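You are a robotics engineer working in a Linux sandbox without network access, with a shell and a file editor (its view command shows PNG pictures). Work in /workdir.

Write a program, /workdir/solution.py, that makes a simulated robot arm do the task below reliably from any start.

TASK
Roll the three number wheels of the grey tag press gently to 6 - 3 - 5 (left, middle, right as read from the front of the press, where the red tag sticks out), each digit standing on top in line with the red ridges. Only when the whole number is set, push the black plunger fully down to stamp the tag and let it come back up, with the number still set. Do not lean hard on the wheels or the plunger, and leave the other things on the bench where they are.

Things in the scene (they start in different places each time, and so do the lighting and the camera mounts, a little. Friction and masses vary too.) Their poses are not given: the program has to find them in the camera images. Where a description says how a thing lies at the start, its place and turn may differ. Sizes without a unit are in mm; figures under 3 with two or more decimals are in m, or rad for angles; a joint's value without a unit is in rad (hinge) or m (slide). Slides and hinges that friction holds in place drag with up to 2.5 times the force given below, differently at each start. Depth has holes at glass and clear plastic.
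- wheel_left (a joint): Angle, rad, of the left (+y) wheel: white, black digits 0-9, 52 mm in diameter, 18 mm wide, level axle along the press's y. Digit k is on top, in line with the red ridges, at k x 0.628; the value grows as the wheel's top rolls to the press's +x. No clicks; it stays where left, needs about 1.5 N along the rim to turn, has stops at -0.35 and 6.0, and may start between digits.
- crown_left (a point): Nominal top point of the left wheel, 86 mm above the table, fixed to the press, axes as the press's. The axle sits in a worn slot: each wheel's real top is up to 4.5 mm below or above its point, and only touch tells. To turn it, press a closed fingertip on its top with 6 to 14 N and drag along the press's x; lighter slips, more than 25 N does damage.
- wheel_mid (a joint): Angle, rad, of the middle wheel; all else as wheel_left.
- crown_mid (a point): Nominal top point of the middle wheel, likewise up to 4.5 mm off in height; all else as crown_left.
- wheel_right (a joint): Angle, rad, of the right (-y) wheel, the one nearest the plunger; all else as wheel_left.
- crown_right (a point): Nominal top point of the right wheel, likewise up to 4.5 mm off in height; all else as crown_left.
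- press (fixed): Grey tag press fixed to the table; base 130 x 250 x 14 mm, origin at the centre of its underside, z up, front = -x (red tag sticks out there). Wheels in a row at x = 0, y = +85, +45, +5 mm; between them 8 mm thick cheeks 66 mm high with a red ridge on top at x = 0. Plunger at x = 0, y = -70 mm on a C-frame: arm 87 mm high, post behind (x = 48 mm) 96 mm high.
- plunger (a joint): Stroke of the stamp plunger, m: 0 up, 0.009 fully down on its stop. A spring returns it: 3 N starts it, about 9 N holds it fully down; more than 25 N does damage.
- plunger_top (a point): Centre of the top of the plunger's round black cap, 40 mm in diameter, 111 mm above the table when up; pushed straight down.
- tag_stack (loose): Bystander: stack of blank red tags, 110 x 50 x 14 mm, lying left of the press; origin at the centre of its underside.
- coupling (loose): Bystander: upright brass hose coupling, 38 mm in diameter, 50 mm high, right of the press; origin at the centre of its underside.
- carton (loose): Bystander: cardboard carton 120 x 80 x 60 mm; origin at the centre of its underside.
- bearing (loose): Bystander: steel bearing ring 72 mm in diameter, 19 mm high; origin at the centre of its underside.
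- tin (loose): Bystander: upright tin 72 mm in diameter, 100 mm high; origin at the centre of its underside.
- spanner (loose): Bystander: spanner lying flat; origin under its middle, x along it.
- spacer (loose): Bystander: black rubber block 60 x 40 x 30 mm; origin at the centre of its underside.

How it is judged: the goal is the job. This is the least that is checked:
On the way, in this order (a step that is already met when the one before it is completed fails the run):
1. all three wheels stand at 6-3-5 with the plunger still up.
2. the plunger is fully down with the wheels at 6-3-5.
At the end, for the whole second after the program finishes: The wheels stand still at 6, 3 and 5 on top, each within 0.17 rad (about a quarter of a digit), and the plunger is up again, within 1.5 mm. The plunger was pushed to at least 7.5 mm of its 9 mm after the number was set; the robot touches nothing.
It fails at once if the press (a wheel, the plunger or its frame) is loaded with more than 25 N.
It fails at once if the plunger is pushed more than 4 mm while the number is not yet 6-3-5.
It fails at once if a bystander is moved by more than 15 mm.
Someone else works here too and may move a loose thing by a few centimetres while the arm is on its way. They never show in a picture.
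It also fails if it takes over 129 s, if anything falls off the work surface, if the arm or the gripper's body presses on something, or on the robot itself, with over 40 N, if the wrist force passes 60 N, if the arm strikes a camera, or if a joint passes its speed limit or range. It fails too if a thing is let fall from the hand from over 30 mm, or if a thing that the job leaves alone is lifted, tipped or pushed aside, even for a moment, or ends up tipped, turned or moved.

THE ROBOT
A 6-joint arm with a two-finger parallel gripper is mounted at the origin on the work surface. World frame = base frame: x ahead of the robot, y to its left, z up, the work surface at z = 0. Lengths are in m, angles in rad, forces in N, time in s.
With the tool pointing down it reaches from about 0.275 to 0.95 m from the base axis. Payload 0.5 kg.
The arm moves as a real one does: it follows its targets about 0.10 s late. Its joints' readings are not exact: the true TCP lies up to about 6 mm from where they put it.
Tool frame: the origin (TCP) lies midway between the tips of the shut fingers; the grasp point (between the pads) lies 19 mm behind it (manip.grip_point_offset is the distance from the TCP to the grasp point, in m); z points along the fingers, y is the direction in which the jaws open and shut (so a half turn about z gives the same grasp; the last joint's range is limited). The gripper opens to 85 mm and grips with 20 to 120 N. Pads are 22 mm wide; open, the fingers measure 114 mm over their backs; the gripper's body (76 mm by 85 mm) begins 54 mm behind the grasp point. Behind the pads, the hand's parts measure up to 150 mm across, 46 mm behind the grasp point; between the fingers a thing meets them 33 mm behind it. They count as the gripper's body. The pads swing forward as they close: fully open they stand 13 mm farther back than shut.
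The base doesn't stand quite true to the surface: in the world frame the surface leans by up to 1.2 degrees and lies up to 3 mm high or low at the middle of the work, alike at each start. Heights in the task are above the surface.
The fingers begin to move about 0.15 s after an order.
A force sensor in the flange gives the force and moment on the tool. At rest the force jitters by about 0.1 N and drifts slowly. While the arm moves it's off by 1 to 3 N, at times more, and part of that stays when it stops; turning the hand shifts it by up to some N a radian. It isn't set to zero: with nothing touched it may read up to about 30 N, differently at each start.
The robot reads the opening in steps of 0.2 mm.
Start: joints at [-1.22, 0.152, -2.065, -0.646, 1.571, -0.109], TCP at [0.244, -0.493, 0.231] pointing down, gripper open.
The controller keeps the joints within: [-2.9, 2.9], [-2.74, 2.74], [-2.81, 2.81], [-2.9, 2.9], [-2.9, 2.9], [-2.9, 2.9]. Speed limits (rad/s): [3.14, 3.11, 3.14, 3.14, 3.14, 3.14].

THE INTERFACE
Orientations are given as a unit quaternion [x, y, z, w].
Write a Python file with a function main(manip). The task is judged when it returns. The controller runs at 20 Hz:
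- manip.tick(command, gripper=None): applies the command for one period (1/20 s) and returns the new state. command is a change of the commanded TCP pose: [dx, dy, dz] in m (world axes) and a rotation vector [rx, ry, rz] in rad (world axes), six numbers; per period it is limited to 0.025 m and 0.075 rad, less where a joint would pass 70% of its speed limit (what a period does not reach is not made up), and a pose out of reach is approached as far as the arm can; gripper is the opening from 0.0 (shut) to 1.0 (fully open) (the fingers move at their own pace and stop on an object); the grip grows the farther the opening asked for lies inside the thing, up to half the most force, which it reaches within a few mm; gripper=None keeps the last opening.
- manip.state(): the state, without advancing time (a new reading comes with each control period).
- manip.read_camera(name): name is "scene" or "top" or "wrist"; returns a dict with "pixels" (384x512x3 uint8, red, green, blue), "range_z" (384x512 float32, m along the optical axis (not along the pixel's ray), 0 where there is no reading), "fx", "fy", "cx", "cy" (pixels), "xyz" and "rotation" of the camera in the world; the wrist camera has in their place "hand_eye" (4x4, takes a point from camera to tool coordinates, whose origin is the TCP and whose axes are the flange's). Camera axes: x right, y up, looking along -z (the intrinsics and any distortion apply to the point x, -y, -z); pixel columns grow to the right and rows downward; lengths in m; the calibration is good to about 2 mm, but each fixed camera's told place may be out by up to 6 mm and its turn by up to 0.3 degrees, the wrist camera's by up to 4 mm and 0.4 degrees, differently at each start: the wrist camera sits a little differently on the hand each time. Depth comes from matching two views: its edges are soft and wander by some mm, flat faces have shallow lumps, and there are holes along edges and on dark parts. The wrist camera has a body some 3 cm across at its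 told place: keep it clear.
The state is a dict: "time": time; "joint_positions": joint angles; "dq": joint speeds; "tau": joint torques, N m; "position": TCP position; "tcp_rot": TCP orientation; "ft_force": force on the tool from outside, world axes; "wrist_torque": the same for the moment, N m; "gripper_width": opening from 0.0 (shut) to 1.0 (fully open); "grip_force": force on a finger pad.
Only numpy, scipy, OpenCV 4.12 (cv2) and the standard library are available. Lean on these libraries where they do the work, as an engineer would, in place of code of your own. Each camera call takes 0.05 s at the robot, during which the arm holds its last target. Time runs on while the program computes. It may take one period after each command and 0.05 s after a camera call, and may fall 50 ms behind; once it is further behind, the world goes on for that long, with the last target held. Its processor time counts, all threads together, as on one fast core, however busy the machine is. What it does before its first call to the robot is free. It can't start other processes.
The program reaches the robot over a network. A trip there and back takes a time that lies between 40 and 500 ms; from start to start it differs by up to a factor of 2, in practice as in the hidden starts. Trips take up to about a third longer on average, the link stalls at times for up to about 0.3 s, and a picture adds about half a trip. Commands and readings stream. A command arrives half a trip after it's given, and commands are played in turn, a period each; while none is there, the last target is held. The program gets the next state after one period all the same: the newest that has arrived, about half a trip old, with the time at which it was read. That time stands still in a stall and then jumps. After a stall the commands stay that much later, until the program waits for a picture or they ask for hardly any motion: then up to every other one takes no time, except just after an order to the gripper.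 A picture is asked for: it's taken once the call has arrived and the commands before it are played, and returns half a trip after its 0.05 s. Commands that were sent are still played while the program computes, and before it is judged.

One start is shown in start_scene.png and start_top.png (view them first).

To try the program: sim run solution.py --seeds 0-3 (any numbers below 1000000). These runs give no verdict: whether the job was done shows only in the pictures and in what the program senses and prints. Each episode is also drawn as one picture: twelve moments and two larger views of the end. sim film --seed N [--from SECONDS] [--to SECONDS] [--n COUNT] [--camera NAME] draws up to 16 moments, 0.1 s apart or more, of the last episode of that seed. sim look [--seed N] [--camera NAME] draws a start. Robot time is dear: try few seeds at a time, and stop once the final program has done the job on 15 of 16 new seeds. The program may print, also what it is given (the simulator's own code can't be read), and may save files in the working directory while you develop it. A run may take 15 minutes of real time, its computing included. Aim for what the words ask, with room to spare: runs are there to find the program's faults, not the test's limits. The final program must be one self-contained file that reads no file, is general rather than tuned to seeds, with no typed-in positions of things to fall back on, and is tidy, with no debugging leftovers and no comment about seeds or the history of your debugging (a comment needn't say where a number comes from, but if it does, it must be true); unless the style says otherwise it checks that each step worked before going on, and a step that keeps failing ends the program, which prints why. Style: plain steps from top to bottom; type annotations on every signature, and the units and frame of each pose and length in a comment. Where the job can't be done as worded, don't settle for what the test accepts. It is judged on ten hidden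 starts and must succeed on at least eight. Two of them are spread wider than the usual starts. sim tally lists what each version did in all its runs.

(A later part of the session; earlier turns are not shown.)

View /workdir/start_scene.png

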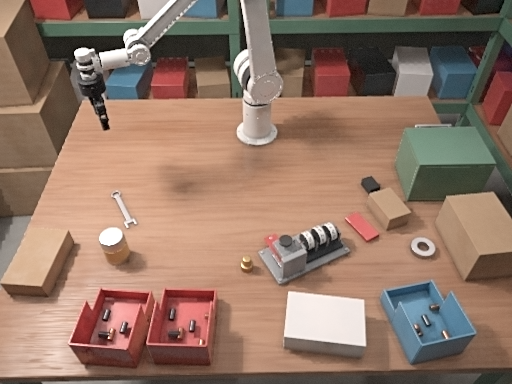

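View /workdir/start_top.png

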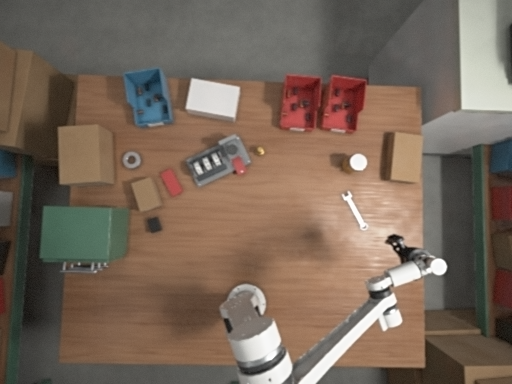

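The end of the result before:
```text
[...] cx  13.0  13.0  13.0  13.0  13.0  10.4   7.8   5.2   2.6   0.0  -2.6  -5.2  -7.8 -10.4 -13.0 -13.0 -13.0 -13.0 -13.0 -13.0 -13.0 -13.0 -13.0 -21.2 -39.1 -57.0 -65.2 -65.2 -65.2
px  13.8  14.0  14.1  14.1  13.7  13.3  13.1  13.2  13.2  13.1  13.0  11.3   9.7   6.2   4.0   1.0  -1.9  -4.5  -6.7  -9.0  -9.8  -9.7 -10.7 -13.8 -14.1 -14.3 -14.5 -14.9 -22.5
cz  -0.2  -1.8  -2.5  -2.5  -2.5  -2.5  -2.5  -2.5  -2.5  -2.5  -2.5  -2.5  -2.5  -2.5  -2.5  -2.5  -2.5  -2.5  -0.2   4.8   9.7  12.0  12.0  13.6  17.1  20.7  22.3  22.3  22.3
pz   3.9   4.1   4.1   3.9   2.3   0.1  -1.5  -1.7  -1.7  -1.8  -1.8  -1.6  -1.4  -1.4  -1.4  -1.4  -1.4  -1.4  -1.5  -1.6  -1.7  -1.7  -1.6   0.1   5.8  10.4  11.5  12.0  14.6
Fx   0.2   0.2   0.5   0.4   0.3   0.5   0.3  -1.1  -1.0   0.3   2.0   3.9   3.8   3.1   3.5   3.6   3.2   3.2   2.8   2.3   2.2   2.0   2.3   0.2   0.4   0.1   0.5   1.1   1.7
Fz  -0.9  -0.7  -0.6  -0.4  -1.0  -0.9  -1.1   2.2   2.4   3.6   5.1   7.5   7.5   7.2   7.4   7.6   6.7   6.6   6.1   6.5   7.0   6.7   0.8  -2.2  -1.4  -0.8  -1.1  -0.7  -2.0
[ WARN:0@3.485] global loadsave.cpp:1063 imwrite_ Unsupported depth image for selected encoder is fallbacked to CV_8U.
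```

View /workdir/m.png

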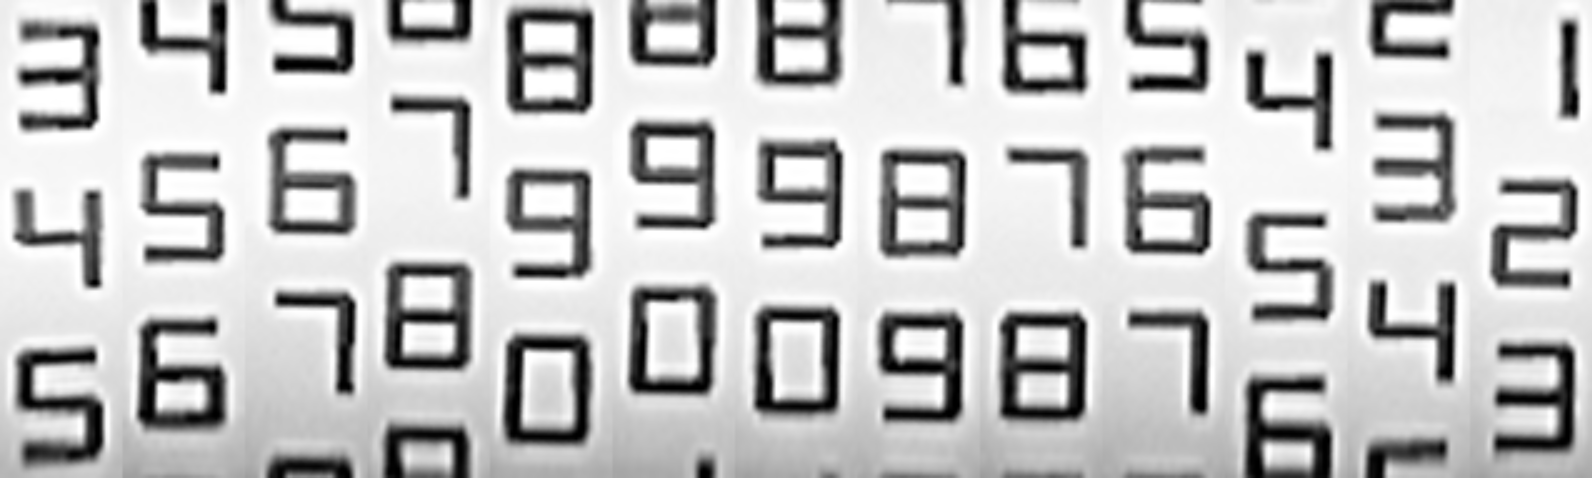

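```bash
cd /workdir; cat > v4.py <<'E'
exec(open('lib.py').read())
import glob
o=pickle.load(open(sorted(glob.glob('d/c1*'))[1],'rb')); Tp=pose([*o['pose'][:2],0],R.from_euler('z',o['pose'][2]))
def TC(c,s):
    he=c['hand_eye'].copy(); he[:3,3]-=tip(c); return pose(s['position'],R.from_quat(s['tcp_rot']))@he
c,s=o['v'][1]; sc,T,ax=fine(c,TC(c,s),Tp)
c,s=o['v'][0]; P=cloud(c,np.linalg.inv(T)@TC(c,s)); P=P[P[:,2]<.13]
H=hmap(P,np.array([-.11,-.135]),np.array([.075,.135]),.005)
print('    ',' '.join(f'{y:4d}' for y in range(-135,136,10)))
for i,r in enumerate(H): print(f'{-110+5*i:4d}',' '.join(f'{v*1e3:4.0f}' if v>-.5 else '   .' for v in r[::2]))
E
python3 v4.py
```

```text
     -135 -125 -115 -105  -95  -85  -75  -65  -55  -45  -35  -25  -15   -5    5   15   25   35   45   55   65   75   85   95  105  115  125  135
-110   -1   -1   -0   -1   -0   -0    1    0    1    1    1    1    0    1    1    1    1    2    2    2    2    2    2    2    3    3    3    3
-105   -0   -1   -0   -0    2    0    3    4    1    1    1    1    1    1    1    2    2    2    1    2    2    2    2    3    3    3    3    2
-100   -0    0   -0   -0    4   14   14    7    8    0    1    1    1    1    1    2    2    2    1    2    2    3    3    2    2    3    3    2
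 -95    0    1   -0    0    5   23   23   24   23    1   -0    1    1    1    1    2    1    1    1    2    2    2    2    4    2    3    3    2
 -90   -1   -1    0    0    5   26   28   27   28    1    0    2    2    1    1    2    1    2    1    2    2    2    2    3    3    2    2    3
 -85    0   -1   -0   -0    2   28   27   27   28    1    1    1    1    1    1    2    2    1    2    2    2    2    2    3    2    3    2    2
 -80   -1    0    0    0    3   27   28   28   27    1    2    1    0    2    2    1    2    1    2    2    2    3    2    3    2    3    3    2
 -75   -0   -0    0    0    4   27   28   27   28    1    1    2    1    0    1    2    2    1    2    2    2    2    3    2    3    2    2    3
 -70   -1    3    6    1    6   28   28   28   28    2    3    2    2    3    2    3    3    3    2    2    3    4    3    5    4    3    4    3
 -65   -1    3   14   11   12   27   27   28   28   13   14   13   14   14   12   14   13   11   13    9   14   14   11   13   13   14   12    3
 -60   -1   10   19   14   14   27   28   28   28   15   15   15   15   15   15   15   15   15   15   17   17   16   15   17   17   20   16    3
 -55   -1    8   19   14   15   27   28   28   29   15   15   15   15   15   15   15   16   16   16   16   16   16   16   17   17   21   18    2
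 -50    0    5   16   15   14   27   27   28   28   15   15   15   16   15   15   15   16   16   16   16   16   16   16   16   16   21   18    4
 -45   -1   11   24   22   26   30   27   27   28   15   15   15   24   26   24   23   25   22   25   21   26   26   26   23   26   23   17    2
 -40    0   12   30   38    .   40   35   37   38   15   15   14   27   28   27   27   27   28   29   27   28   28   29   29   28   25   17    5
 -35   -0    8    .    .   58    .   63   70    .   36   15   15   30   32   36   31   30   29   34   32   29   30   31   34   34   29   24   16
 -30   -0    .    .   65   82   85   80   85   80   82   14   30   48   38   40    .   40   47    .   33   42   43   52   36    .   39   34   13
 -25   -1   10    .    .   87   91   95   94   87   87   16   29   66   77   78   74   67   68   71   70   67   69   75   74   66   59   31   13
 -20   -1   13   39    .   87  102  111  112  101   88   15   22   68   82   83   83   67   78   78   77   68   80   82   83   69   57    .    .
 -15   -0   12    .   66   89  110  112  112  111   88   14   35   67   85   87   87   68   82   83   82   68   86   87   86   72   61    .   13
 -10   -1   15   35    .   89  112  112  111  112   88   15   34   67   88   89   89   67   84   85   85   68   88   89   89   73    .    .   14
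  -5   -1    5    .   68   91  112  111  112  112   88   15   29   68   91   90   90   68   86   86   86   68   89   91   91   71    .   33    .
   0   -1   10   38    .   88  111  111  112  112   88   15   17   69   90   91   91   69   86   86   86   71   89   91   90   73   63   38    .
   5   -0    4   40    .   95  111  112  112  112   88   14   22   67   89   91   90   68   85   86   86   68   89   90   90   72   56   39   15
  10   -0   12   32    .   90  111  112  111  112   87   15   21   68   88   89   89   68   84   84   86   68   89   89   89   73   61    .   13
  15   -0   14    .    .   87  108  112  112  112   88   15   32   68   86   87   86   68   82   84   82   68   86   87   86   70   57    .   14
  20   -1    4   31    .   88   87  107  110   89   88   15   24   67   82   83   83   68   78   79   78   68   83   84   83   69   60   31   15
  25    1   11   33    .   87   87   87   88   88   88   15   19   67   73   76   75   66   71   72   72   68   77   77   78   68   61   17    8
  30   -0   15    .   63   86   87   88   88   88   87   15   15   28   29   28   28   28   28   28   27   29   28   28   31   29   22   15    3
  35   -0   12   31   66   87   87   87   90   88   88   15   15   27   28   27   28   28   28   28   29   28   28   28   29   28   22   15    3
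  40    4   41   73   96   97   96   97   97   98   96   96   15   27   27   27   27   28   28   28   28   29   28   28   28   29   22   15    2
  45    .    .   72   96   97   97   97   96   97   98   97   15   25   25   27   24   26   25   28   25   27   25   28   28   28   19   15    2
  50    .    .   79   96   97   97   97   97   97   97   98   15   15   16   17   15   15   16   16   16   17   17   16   17   16   21   16    3
  55    .    .   77   96   97   96   96   96   96   97   97   15   15   16   16   15   15   16   16   16   16   17   17   17   17   21   17    4
  60    .    .   35   49   45   40    .   54    .   45   36   15   15   15   16   16   17   16   16   18   16   16   15   17   16   21   16    2
  65    5    7   15   14   14   20   31   15   28    7   14   12   14   13   15   13   14   13   15   15   15   17   15   15   15   16   15    2
  70   -0    0    0    1    0    1    1    2    1    1    1    1    2    1    2    2    2    2    2    2    3    3    3    3    3    3    3    2
  75   -0   -0    1    0    1    1    1    1    1    1    1    1    1    1    1    3    2    1    2    2    1    1    3    3    3    2    3    2
```

```bash
cd /workdir; cat > solution.py <<'E'
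"""Roll the wheels of the tag press to 6-3-5, then stamp the tag.

Lengths are in m, angles in rad, forces in N, times in s. A pose is a 4x4 matrix; a_from_b takes
points from frame b to frame a. The frames:
  world   the robot's base, z up
  press   centre of the press's underside, x to its back, y to its left, z up
  tool    origin at the TCP, z along the fingers
  camera  x right, y up, looking along -z
"""
from dataclasses import dataclass
from typing import Any

import cv2
import numpy as np
from scipy import ndimage, optimize
from scipy.spatial.transform import Rotation

# The job.
NAMES = ("left", "middle", "right")
NUMBER = (6, 3, 5)
DIGIT_ANGLE = 2 * np.pi / 10            # rad per digit
ANGLE_TOLERANCE = 0.06                  # rad, a wheel this close to its digit is set
MAX_ROUNDS = 5                          # of rolling the wheels and reading them again
LAST_STROKE_TIME = 104.0                # s, a later stroke would leave no time to stamp

# The press (m, press frame).
WHEEL_Y = (0.085, 0.045, 0.005)
CHEEK_Y = (0.105, 0.065, 0.025, -0.015)
WHEEL_RADIUS = 0.026
WHEEL_STOPS = (-0.35, 6.0)              # rad
PLUNGER_Y = -0.070
PLUNGER_STROKE = 0.009

# The hand.
VIEW_POINT = np.array([-0.065, 0.030, 0.115])   # m, press frame: TCP with the camera over the wheels
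TRAVEL_HEIGHT = 0.20                    # m, world z of the TCP above everything on the bench
CLEARANCE = 0.009                       # m, between the fingertip and a surface it passes over
PAD_HALF_WIDTH = 0.011                  # m, along tool x
MAX_STROKE = 0.020                      # m along the rim: the flat fingertip stays on the crown
RIM_TOLERANCE = 0.0006                  # m along the rim
STIFFNESS = 6000.0                      # N/m, of the arm when it presses down
PRESS_STEP = 0.0016                     # m, the longest step down between two force readings
ROLL_FORCE = (6.5, 10.5)                # N, before a stroke; dragging adds a little
STAMP_FORCE = 12.5                      # N, more than the plunger's spring holds
FORCE_LIMIT = 20.0                      # N, the hand retreats at this
PERIOD = 0.05                           # s

# The digits: seven-segment figures, unrolled into a strip.
SEGMENTS = ("abcdef", "bc", "abdeg", "abcdg", "bcfg", "acdfg", "acdefg", "abc", "abcdefg", "abcdfg")
STRIP_ROWS = 650                        # per turn of a wheel
STRIP_PIXEL = 2 * np.pi * WHEEL_RADIUS / STRIP_ROWS     # m


class StepFailed(Exception):
    """A step did not work; the message says why."""


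@dataclass
class View:
    """What one wrist picture tells about the press."""
    world_from_press: np.ndarray
    crowns: np.ndarray                  # m, press frame: the top point of each wheel
    angles: np.ndarray                  # rad, of each wheel
    cap: np.ndarray                     # m, press frame: centre of the plunger's top

    def errors(self) -> np.ndarray:
        """How far each wheel has still to turn, rad."""
        return np.array(NUMBER) * DIGIT_ANGLE - self.angles


# ---------------------------------------------------------------- geometry

def make_pose(position: np.ndarray, rotation: Rotation) -> np.ndarray:
    """The pose of a frame with this origin (m) and orientation in its parent frame."""
    pose = np.eye(4)
    pose[:3, :3] = rotation.as_matrix()
    pose[:3, 3] = position
    return pose


def transform(a_from_b: np.ndarray, points: np.ndarray) -> np.ndarray:
    """Points (m) of frame b, in frame a."""
    return np.einsum("ij,...j->...i", a_from_b[:3, :3], points) + a_from_b[:3, 3]


def yaw_of(pose: np.ndarray) -> float:
    """The heading (rad) of a pose's x axis about its parent frame's z."""
    return float(np.arctan2(pose[1, 0], pose[0, 0]))


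def wrap(angle: float, centre: float) -> float:
    """The same angle (rad), within half a turn of centre."""
    return (angle - centre + np.pi) % (2 * np.pi) - np.pi + centre


def point_cloud(picture: dict) -> np.ndarray:
    """The picture's depth readings as points (m, camera frame)."""
    row, column = np.nonzero(picture["range_z"])
    depth = picture["range_z"][row, column]
    return np.stack([(column - picture["cx"]) / picture["fx"] * depth,
                     (picture["cy"] - row) / picture["fy"] * depth, -depth], axis=-1)


# ---------------------------------------------------------------- finding the press

def press_height(x: np.ndarray, y: np.ndarray) -> np.ndarray:
    """The nominal height of the press at (x, y); all in m, press frame."""
    height = np.zeros(x.shape, np.float32)
    blocks = [(-0.065, 0.065, -0.125, 0.125, 0.014),    # base: x from, x to, y from, y to, top
              (-0.046, 0.046, -0.020, 0.110, 0.027),    # plinth
              (-0.095, 0.000, -0.090, -0.050, 0.027),   # tag
              (-0.030, 0.038, -0.100, -0.040, 0.087),   # arm
              (0.038, 0.058, -0.110, -0.030, 0.096)]    # post
    blocks += [(-0.027, 0.027, middle - 0.004, middle + 0.004, 0.066) for middle in CHEEK_Y]
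    for x_from, x_to, y_from, y_to, top in blocks:
        height[(x >= x_from) & (x <= x_to) & (y >= y_from) & (y <= y_to)] = top
    for middle in WHEEL_Y:
        on_wheel = (abs(x) < WHEEL_RADIUS) & (abs(y - middle) < 0.009)
        height[on_wheel] = 0.060 + np.sqrt(WHEEL_RADIUS ** 2 - x[on_wheel] ** 2)
    height[np.hypot(x, y - PLUNGER_Y) < 0.020] = 0.111
    return height


def match_press(points: np.ndarray, area: np.ndarray, part: np.ndarray, heights: tuple[float, float],
                cell: float, yaws: np.ndarray) -> tuple[np.ndarray, float]:
    """Slide and turn the press's model over a height map of the points (m, any frame with z up).

    area (m, the points' frame) is where to search and part (m, press frame) is the piece of the
    model to match, both as [[x from, y from], [x to, y to]]. Heights are clipped to `heights` (m),
    cell is the map's grid (m), yaws are the turns to try (rad).
    Returns the press's pose in the points' frame and the rms height error (m) of the match.
    """
    points = points[((points[:, :2] > area[0]) & (points[:, :2] < area[1])).all(axis=1)]
    seen = np.full(np.round((area[1] - area[0]) / cell).astype(int) + 1, -np.inf, np.float32)
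    np.maximum.at(seen, tuple(np.round((points[:, :2] - area[0]) / cell).astype(int).T), points[:, 2])
    nearest = ndimage.distance_transform_edt(np.isinf(seen), return_distances=False, return_indices=True)
    seen = np.clip(seen[tuple(nearest)], *heights)

    centre, half_size = part.mean(axis=0), (part[1] - part[0]) / 2
    reach = int(np.linalg.norm(half_size) / cell) + 1
    grid_x, grid_y = np.mgrid[-reach:reach + 1, -reach:reach + 1] * cell
    matches = []
    for yaw in yaws:
        x = np.cos(yaw) * grid_x + np.sin(yaw) * grid_y
        y = np.cos(yaw) * grid_y - np.sin(yaw) * grid_x
        mask = ((abs(x) < half_size[0]) & (abs(y) < half_size[1])).astype(np.float32)
        model = np.clip(press_height(x + centre[0], y + centre[1]), *heights)
        error = cv2.matchTemplate(seen, model, cv2.TM_SQDIFF, mask=mask) / mask.sum()
        matches.append((error.min(), yaw, np.unravel_index(error.argmin(), error.shape)))
    error, yaw, corner = min(matches)
    turn = Rotation.from_euler("z", yaw)
    origin = np.append(area[0] + (np.array(corner) + reach) * cell, 0.0) - turn.apply([*centre, 0.0])
    return make_pose(origin, turn), float(np.sqrt(error))


def find_press(manip: Any) -> np.ndarray:
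    """The press's pose in the world, to a centimetre or so, from the top camera."""
    for _ in range(3):
        picture = manip.read_camera("top")
        world_from_camera = make_pose(picture["xyz"], Rotation.from_quat(picture["rotation"]))
        world_from_press, error = match_press(
            transform(world_from_camera, point_cloud(picture)),
            area=np.array([[0.10, -0.65], [1.05, 0.65]]), part=np.array([[-0.075, -0.135], [0.075, 0.135]]),
            heights=(0.0, 0.15), cell=0.006, yaws=np.radians(np.arange(-180, 180, 5)))
        if error < 0.023:
            return world_from_press
    raise StepFailed(f"the top camera shows no press (best match {error * 1000:.0f} mm rms)")


def fingertip_offset(points: np.ndarray) -> np.ndarray:
    """Where the wrist camera's points (m, tool frame) put the shut fingertip, sideways of the TCP."""
    x, y, z = points.T
    fingers = points[(abs(x) < 0.025) & (abs(y) < 0.025) & (z > -0.030) & (z < 0.005)]
    if len(fingers) < 200:
        raise StepFailed("the wrist camera does not see the shut fingers")
    middle = np.percentile(fingers[:, 1], [5, 95]).mean()
    near_face = np.median(fingers[abs(fingers[:, 1] - middle) < 0.006, 0])
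    return np.array([near_face - PAD_HALF_WIDTH, middle, 0.0])


def fit_axle(points: np.ndarray, wheel_y: float) -> np.ndarray:
    """The centre of the wheel at wheel_y, from the points on its rim; all in m, press frame."""
    x, y, z = points.T
    rim = points[(abs(x) < 0.020) & (abs(y - wheel_y) < 0.006) & (z > 0.055) & (z < 0.105)][:, [0, 2]]
    if len(rim) < 200:
        raise StepFailed("too few depth readings on a wheel")
    fit = optimize.least_squares(lambda centre: np.linalg.norm(rim - centre, axis=1) - WHEEL_RADIUS,
                                 [0.0, np.percentile(rim[:, 1], 80) - WHEEL_RADIUS],
                                 loss="soft_l1", f_scale=0.001, x_scale=0.001)
    return np.array([fit.x[0], wheel_y, fit.x[1]])


def fit_cap(points: np.ndarray) -> np.ndarray:
    """The centre of the plunger's top, from the points on it; all in m, press frame."""
    x, y, z = points.T
    top = z[(np.hypot(x, y - PLUNGER_Y) < 0.014) & (z > 0.085) & (z < 0.130)]
    if len(top) < 50:
        raise StepFailed("too few depth readings on the plunger")
    return np.array([0.0, PLUNGER_Y, np.median(top)])


# ---------------------------------------------------------------- reading the wheels

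def draw_strip() -> np.ndarray:
    """The ink on a rim, unrolled: row i is on top at i / STRIP_ROWS of a turn; columns run to -y."""
    down, right = np.mgrid[-32:33, -28:29] * STRIP_PIXEL    # m, from the middle of a digit
    half_height, half_width, half_line = 0.0048, 0.0035, 0.0007
    flat, upright = (half_line, half_width), (half_height / 2, half_line)
    bars = {"a": (-1, 0, flat), "g": (0, 0, flat), "d": (1, 0, flat),
            "f": (-0.5, -1, upright), "b": (-0.5, 1, upright),
            "e": (0.5, -1, upright), "c": (0.5, 1, upright)}
    digits = np.zeros((10, *down.shape), np.float32)
    for digit, segments in zip(digits, SEGMENTS):
        for level, side, size in map(bars.get, segments):
            digit[(abs(down - level * half_height) <= size[0]) & (abs(right - side * half_width) <= size[1])] = 1
    return np.roll(cv2.GaussianBlur(np.vstack(digits), (0, 0), 1.5), -32, axis=0)


def read_wheel(picture: dict, press_from_camera: np.ndarray, axle: np.ndarray) -> float:
    """The angle (rad) of the wheel whose centre is at axle (m, press frame)."""
    # Unroll the part of the rim that faces the camera.
    half_rows = 95
    to_camera = press_from_camera[:3, 3] - axle
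    facing = np.arctan2(to_camera[0], to_camera[2])
    row, column = np.mgrid[-half_rows:half_rows + 1, -24:25]
    around = facing - row * 2 * np.pi / STRIP_ROWS
    rim = axle + np.stack([WHEEL_RADIUS * np.sin(around), -column * STRIP_PIXEL,
                           WHEEL_RADIUS * np.cos(around)], axis=-1)
    x, y, z = np.moveaxis(transform(np.linalg.inv(press_from_camera), rim), -1, 0).astype(np.float32)
    grey = cv2.remap(picture["pixels"].mean(axis=2, dtype=np.float32),
                     np.float32(picture["cx"] - picture["fx"] * x / z),
                     np.float32(picture["cy"] + picture["fy"] * y / z), cv2.INTER_CUBIC)
    white = cv2.blur(cv2.dilate(grey, np.ones((13, 13))), (13, 13))

    # Find it on the strip of all ten digits.
    strip = np.pad(draw_strip(), ((half_rows, half_rows), (0, 0)), mode="wrap")
    scores = cv2.matchTemplate(strip, 1 - grey / np.maximum(white, 1), cv2.TM_CCOEFF_NORMED).max(axis=1)
    best = int(scores.argmax())
    rival = np.roll(scores, -best)[STRIP_ROWS // 20:-STRIP_ROWS // 20].max()
    if scores[best] < 0.6 or scores[best] - rival < 0.04:
        raise StepFailed(f"a wheel's digits are unclear (match {scores[best]:.2f}, next best {rival:.2f})")
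    return wrap(facing + best * 2 * np.pi / STRIP_ROWS, np.mean(WHEEL_STOPS))


def analyse(picture: dict, world_from_tool: np.ndarray, world_from_guess: np.ndarray) -> View:
    """Measure the press in a wrist picture, given a guess of the press frame."""
    cloud = point_cloud(picture)
    tool_from_camera = np.array(picture["hand_eye"])
    tool_from_camera[:3, 3] -= fingertip_offset(transform(tool_from_camera, cloud))
    guess_from_camera = np.linalg.inv(world_from_guess) @ world_from_tool @ tool_from_camera

    points = transform(guess_from_camera, cloud)
    guess_from_press, error = match_press(
        points[points[:, 2] < 0.102],
        area=np.array([[-0.105, -0.060], [0.105, 0.150]]), part=np.array([[-0.034, -0.023], [0.034, 0.113]]),
        heights=(0.050, 0.100), cell=0.001, yaws=np.radians(np.arange(-9, 10)))
    if error > 0.011:
        raise StepFailed(f"the wrist camera shows no row of wheels (best match {error * 1000:.0f} mm rms)")

    press_from_camera = np.linalg.inv(guess_from_press) @ guess_from_camera
    points = transform(press_from_camera, cloud)
    axles = np.array([fit_axle(points, wheel_y) for wheel_y in WHEEL_Y])
    return View(world_from_press=world_from_guess @ guess_from_press,
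                crowns=axles + [0.0, 0.0, WHEEL_RADIUS],
                angles=np.array([read_wheel(picture, press_from_camera, axle) for axle in axles]),
                cap=fit_cap(points))


# ---------------------------------------------------------------- the hand

class Hand:
    """The shut gripper, pointing down, with its jaws along the press's y."""

    def __init__(self, manip: Any) -> None:
        self.manip = manip
        self.state = manip.state()
        self.target = np.array(self.state["position"])      # m, world: the commanded TCP
        self.yaw = yaw_of(self.world_from_tool())           # rad, world: commanded heading of tool x
        self.world_from_press = np.eye(4)
        self.force_zero: np.ndarray | None = None           # N, world; set while the hand is at work

    def world_from_tool(self) -> np.ndarray:
        """The measured pose of the tool."""
        return make_pose(self.state["position"], Rotation.from_quat(self.state["tcp_rot"]))

    def measured(self) -> np.ndarray:
        """The measured TCP (m, press frame)."""
        return transform(np.linalg.inv(self.world_from_press), self.state["position"])

    def commanded(self) -> np.ndarray:
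        """The commanded TCP (m, press frame)."""
        return transform(np.linalg.inv(self.world_from_press), self.target)

    def force(self) -> np.ndarray:
        """The contact force on the fingertip (N, world)."""
        return self.state["ft_force"] - self.force_zero

    def tick(self, shift: np.ndarray, turn: float) -> None:
        """Shift (m, world) and turn (rad about world z) the target for one period, watching the force."""
        self.state = self.manip.tick([*shift, 0.0, 0.0, turn], gripper=0.0)
        self.target = self.target + shift
        self.yaw += turn
        if self.force_zero is not None and np.linalg.norm(self.force()) > FORCE_LIMIT:
            raise StepFailed(f"the fingertip met {np.linalg.norm(self.force()):.0f} N")

    def move(self, goal: np.ndarray, speed: float) -> None:
        """Go smoothly to goal (m, press frame) at a mean speed (m/s), lining up with the press."""
        goal = transform(self.world_from_press, np.asarray(goal))
        shift = goal - self.target
        turn = wrap(yaw_of(self.world_from_press), np.arctan2(goal[1], goal[0])) - self.yaw
        duration = max(np.linalg.norm(shift) / speed, abs(turn) / 0.7, 0.1)
        progress = np.linspace(0.0, 1.0, int(np.ceil(duration / PERIOD)) + 1)
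        for share in np.diff(progress ** 2 * (3 - 2 * progress)):
            self.tick(share * shift, share * turn)

    def settle(self) -> dict:
        """Wait until the arm is at rest and the state shows it; returns a wrist picture.

        A picture is taken only after all earlier commands are played, whatever the link's delay.
        """
        for _ in range(4):
            self.tick(np.zeros(3), 0.0)
        picture = self.manip.read_camera("wrist")
        self.tick(np.zeros(3), 0.0)
        return picture

    def hover(self, point: np.ndarray) -> None:
        """Come to rest in free air at point (m, press frame) and zero the force there."""
        self.move(point, speed=0.12)
        self.settle()
        self.force_zero = np.array(self.state["ft_force"])

    def rise(self, height: float) -> None:
        """Go straight up to at least this height (m, press frame)."""
        self.force_zero = None
        x, y, z = self.commanded()
        self.move([x, y, max(z, height)], speed=0.05)

    def press(self, low: float, high: float, floor: float) -> None:
        """Step down (or back up) until the fingertip presses with low to high N.

        Gives up at the commanded height floor (m, press frame). The steps are short and each is
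        felt before the next, so that the link's delay cannot build up force.
        """
        for _ in range(30):
            force = self.force()[2]
            if low <= force <= high:
                return
            step = np.clip(((low + high) / 2 - force) / STIFFNESS, -PRESS_STEP, PRESS_STEP)
            if self.commanded()[2] - step < floor:
                break
            self.move(self.commanded() - [0.0, 0.0, step], speed=0.02)
            self.settle()
        raise StepFailed(f"could not press with {low} to {high} N (felt {force:.1f} N)")


# ---------------------------------------------------------------- the steps

def look(hand: Hand) -> View:
    """Bring the wrist camera over the wheels and measure the press."""
    for shift in (0.0, -0.015, 0.015):      # m, press x: another view moves the glare and the shadows
        hand.move(VIEW_POINT + [shift, 0.0, 0.0], speed=0.12)
        picture = hand.settle()
        try:
            view = analyse(picture, hand.world_from_tool(), hand.world_from_press)
        except StepFailed as failure:
            reason = failure
            continue
        hand.world_from_press = view.world_from_press
        print(f"{hand.state['time']:5.1f} s: the wheels read {np.round(view.angles / DIGIT_ANGLE, 2)}")
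        return view
    raise reason


def drag(hand: Hand, distance: float, slack: float) -> float:
    """Drag the pressing fingertip by distance (m, press x), to within slack (m); returns how far it went."""
    start = hand.measured()[0]
    rolled = 0.0
    for _ in range(4):      # the arm yields sideways under the drag, so the shortfall is made up
        hand.move(hand.commanded() + [distance - rolled, 0.0, 0.0], speed=0.025)
        hand.settle()
        rolled = hand.measured()[0] - start
        if (distance - rolled) * np.sign(distance) < slack:
            break
    return rolled


def roll_wheel(hand: Hand, view: View, index: int, grip_offset: float | None) -> float:
    """Roll one wheel to its digit, in as many strokes as it takes.

    grip_offset (m, press z) is the commanded height over a seen crown at which the fingertip last
    gripped a wheel, None before the first touch. Returns its new value.
    """
    if min(abs(view.angles[index] - stop) for stop in WHEEL_STOPS) < 0.1:
        raise StepFailed(f"the {NAMES[index]} wheel is at an end stop, and both stops look the same")
    crown = view.crowns[index]
    free_height = view.crowns[:, 2].max() + CLEARANCE       # m, press z
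    remaining = view.errors()[index] * WHEEL_RADIUS         # m along the rim
    while abs(remaining) > ANGLE_TOLERANCE * WHEEL_RADIUS:
        if hand.state["time"] > LAST_STROKE_TIME:
            raise StepFailed("the time ran out while rolling the wheels")
        strokes = int(np.ceil(abs(remaining) / MAX_STROKE))
        stroke = remaining / strokes                        # m, press x
        x, y = crown[0] - stroke / 2, crown[1]

        hand.hover([x, y, free_height])
        approach = 0.006 if grip_offset is None else grip_offset + 0.0004
        hand.move([x, y, crown[2] + approach], speed=0.03)
        hand.settle()
        hand.press(*ROLL_FORCE, floor=crown[2] - 0.010)
        grip_offset = hand.commanded()[2] - crown[2]

        rolled = drag(hand, stroke, slack=RIM_TOLERANCE if strokes == 1 else 0.005)
        hand.rise(free_height)
        if abs(stroke) > 0.005 and rolled / stroke < 0.5:
            raise StepFailed(f"the {NAMES[index]} wheel does not turn")
        remaining -= rolled
    return grip_offset


def stamp(hand: Hand, view: View) -> None:
    """Push the plunger down to its stop and let it come back up."""
    x, y, top = view.cap                                    # m, press frame
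    free_height = top + 0.020                               # m, press z
    hand.rise(free_height)
    hand.move([x, y, free_height], speed=0.12)
    hand.hover([x, y, top + CLEARANCE])
    hand.move([x, y, top], speed=0.03)                      # only the spring can be met this high
    hand.settle()
    hand.press(STAMP_FORCE, STAMP_FORCE + 3.0, floor=top - PLUNGER_STROKE - 0.012)
    depth, force = top - hand.measured()[2], hand.force()[2]
    hand.move([x, y, top], speed=0.02)
    hand.rise(free_height)
    hand.move([*VIEW_POINT[:2], free_height], speed=0.12)
    print(f"{hand.state['time']:5.1f} s: pushed to {depth * 1000:.1f} mm below the cap's top with {force:.1f} N")
    if depth < PLUNGER_STROKE - 0.004:
        raise StepFailed("the plunger stuck before its stop")


def do_job(manip: Any, hand: Hand) -> None:
    """All the steps, in order; raises StepFailed when one of them fails."""
    # 1. Find the press and fly over it.
    hand.world_from_press = find_press(manip)
    hand.move([*VIEW_POINT[:2], TRAVEL_HEIGHT], speed=0.25)
    view = look(hand)

    # 2. Roll the wheels until the camera shows the whole number.
    grip_offset = None
    for _ in range(MAX_ROUNDS):
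        wrong = np.flatnonzero(abs(view.errors()) > ANGLE_TOLERANCE)
        if len(wrong) == 0:
            break
        for index in wrong:
            grip_offset = roll_wheel(hand, view, index, grip_offset)
        view = look(hand)
    if abs(view.errors()).max() > ANGLE_TOLERANCE:
        raise StepFailed(f"the number is still not set after {MAX_ROUNDS} rounds")

    # 3. Stamp.
    stamp(hand, view)

    # 4. Check that the plunger is up again and the number still stands.
    after = look(hand)
    if (view.cap[2] - view.crowns[:, 2].mean()) - (after.cap[2] - after.crowns[:, 2].mean()) > 0.0015:
        raise StepFailed("the plunger did not come back up")
    if abs(after.errors()).max() > 2 * ANGLE_TOLERANCE:
        raise StepFailed("a wheel moved during the stamping")


def main(manip: Any) -> None:
    cv2.setNumThreads(1)
    hand = Hand(manip)
    try:
        do_job(manip, hand)
        print("Done: the number is set and the tag is stamped.")
    except StepFailed as failure:
        hand.rise(TRAVEL_HEIGHT)
        print(f"Stopped: {failure}.")
E
cat > off.py <<'E'
import solution as S, pickle,glob,time,numpy as np,cv2
from scipy.spatial.transform import Rotation as R
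cv2.setNumThreads(1); np.set_printoptions(precision=2,suppress=True,linewidth=200)
mp=S.match_press
def w(*a,**k):
    r=mp(*a,**k); print('   err',round(r[1]*1e3,1),end=' '); return r
S.match_press=w
class M:
    def __init__(s,c): s.c=c
    def read_camera(s,n): return s.c
for f in sorted(glob.glob('d/c0*')):
    t=time.process_time(); T=S.find_press(M(pickle.load(open(f,'rb'))['top'])); print(T[:2,3]*1e3,np.degrees(S.yaw_of(T)),time.process_time()-t)
for f in sorted(glob.glob('d/c[12]*')):
    o=pickle.load(open(f,'rb')); T=S.find_press(M(o['top'])); print()
    for c,s,*_ in (o['v'][1:2] if 'c1' in f else o['v']):
        t=time.process_time()
        try: v=S.analyse(c,S.make_pose(s['position'],R.from_quat(s['tcp_rot'])),T)
        except S.StepFailed as e: print(e); continue
        print(v.world_from_press[:2,3]*1e3,round(np.degrees(S.yaw_of(v.world_from_press)),1),v.crowns[:,0]*1e3,v.crowns[:,2]*1e3,v.angles,v.cap[2],time.process_time()-t)
E
python3 off.py
```

```text
   err 18.3 [580. -80.] -15.000000000000002 1.3582807860000001
   err 18.3 [592. -68.] 15.000000000000002 1.139121372
   err 18.2 [490. 172.] 25.0 1.1981050409999998
   err 19.7 [538. -68.] 0.0 1.1432382939999997
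   err 18.2 
   err 12.8 the wrist camera shows no row of wheels (best match 13 mm rms)
   err 19.7 
   err 12.9 the wrist camera shows no row of wheels (best match 13 mm rms)
   err 18.3 
   err 13.2 the wrist camera shows no row of wheels (best match 13 mm rms)
   err 13.9 the wrist camera shows no row of wheels (best match 14 mm rms)
   err 13.9 the wrist camera shows no row of wheels (best match 14 mm rms)
   err 13.7 the wrist camera shows no row of wheels (best match 14 mm rms)
   err 13.5 the wrist camera shows no row of wheels (best match 14 mm rms)
   err 13.8 the wrist camera shows no row of wheels (best match 14 mm rms)
   err 13.9 the wrist camera shows no row of wheels (best match 14 mm rms)
   err 14.0 the wrist camera shows no row of wheels (best match 14 mm rms)
   err 13.7 the wrist camera shows no row of wheels (best match 14 mm rms)
   err 13.9 the wrist camera shows no row of wheels (best match 14 mm rms)
   err 13.8 the wrist camera shows no row of wheels (best match 14 mm rms)
   err 13.8 the wrist camera shows no row of wheels (best match 14 mm rms)
   err 13.8 the wrist camera shows no row of wheels (best match 14 mm rms)
```

```bash
cd /workdir; cat > off2.py <<'E'
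import solution as S, pickle,glob,time,numpy as np,cv2
from scipy.spatial.transform import Rotation as R
mt=cv2.matchTemplate; last={}
def w(a,b,m,**k):
    r=mt(a,b,m,**k)
    if 'mask' in k:
        e=r.min()/k['mask'].sum()
        if e<last.get('e',9):
            i,j=np.unravel_index(r.argmin(),r.shape); last.update(e=e,a=a[i:i+len(b),j:j+len(b)]*k['mask'],b=b*k['mask'])
    return r
cv2.matchTemplate=w
class M:
    def __init__(s,c): s.c=c
    def read_camera(s,n): return s.c
def show():
    im=np.hstack([cv2.resize(cv2.applyColorMap(np.clip(last[k]/.12*255,0,255).astype('u1'),cv2.COLORMAP_TURBO),(450,450),interpolation=0) for k in 'ab']); last.clear(); return im
rows=[]
for f in sorted(glob.glob('d/c1*')):
    o=pickle.load(open(f,'rb')); T=S.find_press(M(o['top'])); a=show(); c,s=o['v'][1]
    try: S.analyse(c,S.make_pose(s['position'],R.from_quat(s['tcp_rot'])),T)
    except S.StepFailed: pass
    rows.append(np.hstack([a,show()]))
cv2.imwrite('m.png',np.vstack(rows))
E
python3 off2.py
```

View /workdir/m.png

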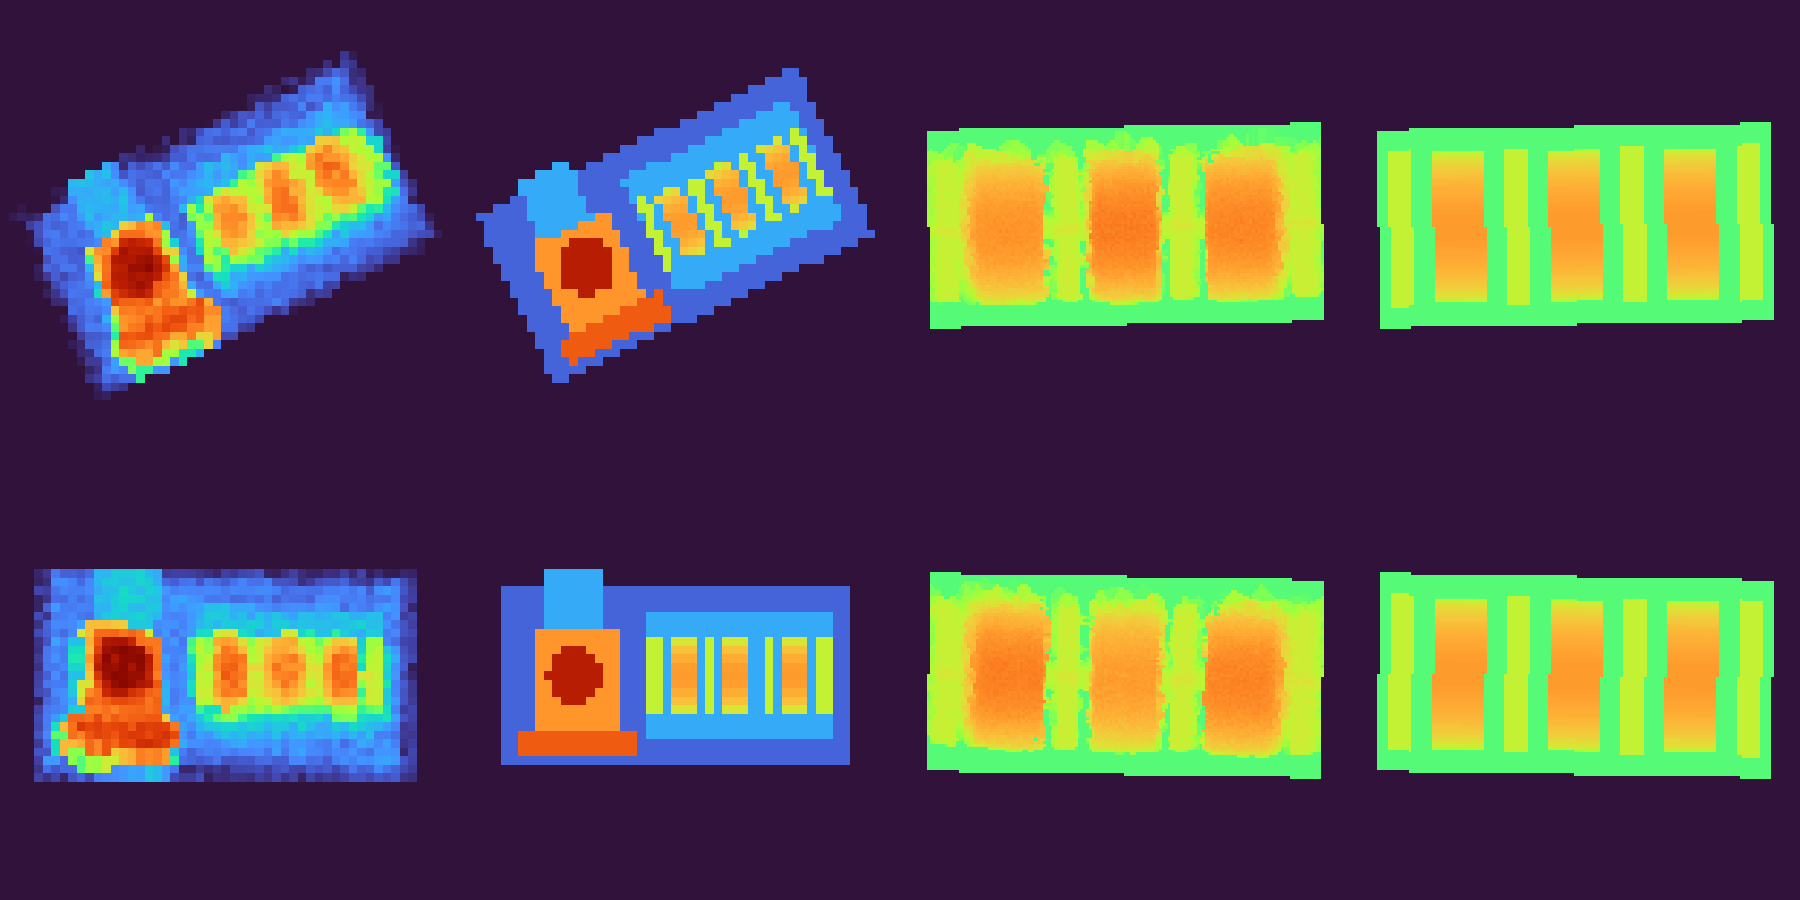

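```bash
cd /workdir; python3 - <<'E'
s=open('solution.py').read()
s=s.replace('''"""The nominal height of the press at (x, y); all in m, press frame."""''','''"""The height of the press at (x, y) as a depth camera sees it; all in m, press frame."""''')
s=s.replace('''              (-0.095, 0.000,''','''              (-0.026, 0.026, -0.020, 0.110, 0.056),    # the narrow gaps beside the wheels
              (-0.095, 0.000,''')
s=s.replace("middle - 0.004, middle + 0.004","middle - 0.005, middle + 0.005").replace("(abs(y - middle) < 0.009)","(abs(y - middle) < 0.012)")
s=s.replace("model = np.clip(press_height(x + centre[0], y + centre[1]), *heights)","model = cv2.blur(np.clip(press_height(x + centre[0], y + centre[1]), *heights), (3, 3))")
s=s.replace("seen = np.clip(seen[tuple(nearest)], *heights)","seen = cv2.blur(np.clip(seen[tuple(nearest)], *heights), (3, 3))")
open('solution.py','w').write(s)
E
python3 off.py
```

```text
   err 10.4 [580. -80.] -15.000000000000002 1.225530859
   err 9.0 [592. -68.] 15.000000000000002 1.247491793
   err 9.8 [496. 172.] 25.0 1.1687420839999998
   err 11.1 [538. -74.] 0.0 1.2165950719999996
   err 9.8 
   err 5.2 [491.71 162.27] 25.0 [-0.61  0.13  1.1 ] [89.09 90.27 86.78] [2.69 3.11 1.85] 0.11124359057788664 0.4445212619999994
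   err 11.1 
   err 5.4 [527.43 -70.97] -2.0 [0.47 0.69 1.19] [89.31 85.36 89.88] [2.06 3.01 3.09] 0.11056829978462418 0.4355056810000004
   err 9.0 
   err 5.8 [582.16 -64.4 ] 13.0 [0.17 0.88 1.19] [90.72 87.73 88.37] [2.76 2.61 2.57] 0.11049419204922974 0.4266533989999992
   err 6.2 [584.15 -64.92] 14.0 [0.8  0.55 0.3 ] [91.39 88.44 89.15] [2.75 3.35 2.56] 0.11128571340018978 0.4307132979999988
   err 6.2 [584.15 -64.92] 14.0 [1.02 0.78 0.41] [91.37 88.49 89.16] [2.74 4.07 2.57] 0.11127504604770355 0.4318587340000004
   err 6.0 [584.15 -64.92] 14.0 [0.64 0.43 0.26] [91.41 88.43 89.12] [2.75 4.81 2.56] 0.11127527277148977 0.4358437419999994
   err 5.8 [584.15 -64.92] 14.0 [ 0.17 -0.18 -0.37] [90.9  87.98 88.63] [2.74 5.8  2.57] 0.11071424960169128 0.42825352699999897
   err 6.0 [584.15 -64.92] 14.0 [0.53 0.25 0.01] [91.15 88.23 88.87] [ 2.74 -0.3   2.57] 0.1109958002959309 0.4331365490000003
   err 6.1 [583.89 -63.95] 14.0 [0.84 0.74 0.52] [91.44 88.45 89.17] [2.75 5.91 2.57] 0.11131802174409539 0.43095826899999956
   err 6.3 [584.86 -63.7 ] 14.0 [ 0.02 -0.18 -0.32] [91.5  88.55 89.2 ] [2.74 5.25 2.56] 0.11137300394622646 0.4350524799999995
   err 6.1 [584.86 -63.7 ] 14.0 [-0.09 -0.23 -0.44] [91.41 88.46 89.15] [2.75 4.62 2.57] 0.11126336044029522 0.4381866419999998
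   err 6.2 [584.86 -63.7 ] 14.0 [ 0.17 -0.03 -0.28] [91.47 88.56 89.27] [2.74 4.   2.57] 0.1113859185496523 0.43295814999999926
   err 6.2 [585.12 -64.66] 14.0 [ 0.08 -0.19 -0.26] [91.47 88.57 89.23] [2.75 3.12 2.56] 0.11138653175400252 0.4494948980000011
   err 6.2 [585.12 -64.66] 14.0 [-0.03 -0.29 -0.37] [91.47 88.46 89.16] [2.75 2.24 2.56] 0.11134247077497977 0.4331368820000012
   err 6.2 [583.89 -63.95] 14.0 [0.95 0.68 0.47] [91.4  88.45 89.14] [2.74 1.36 2.57] 0.11124599990174086 0.4338161869999997
```

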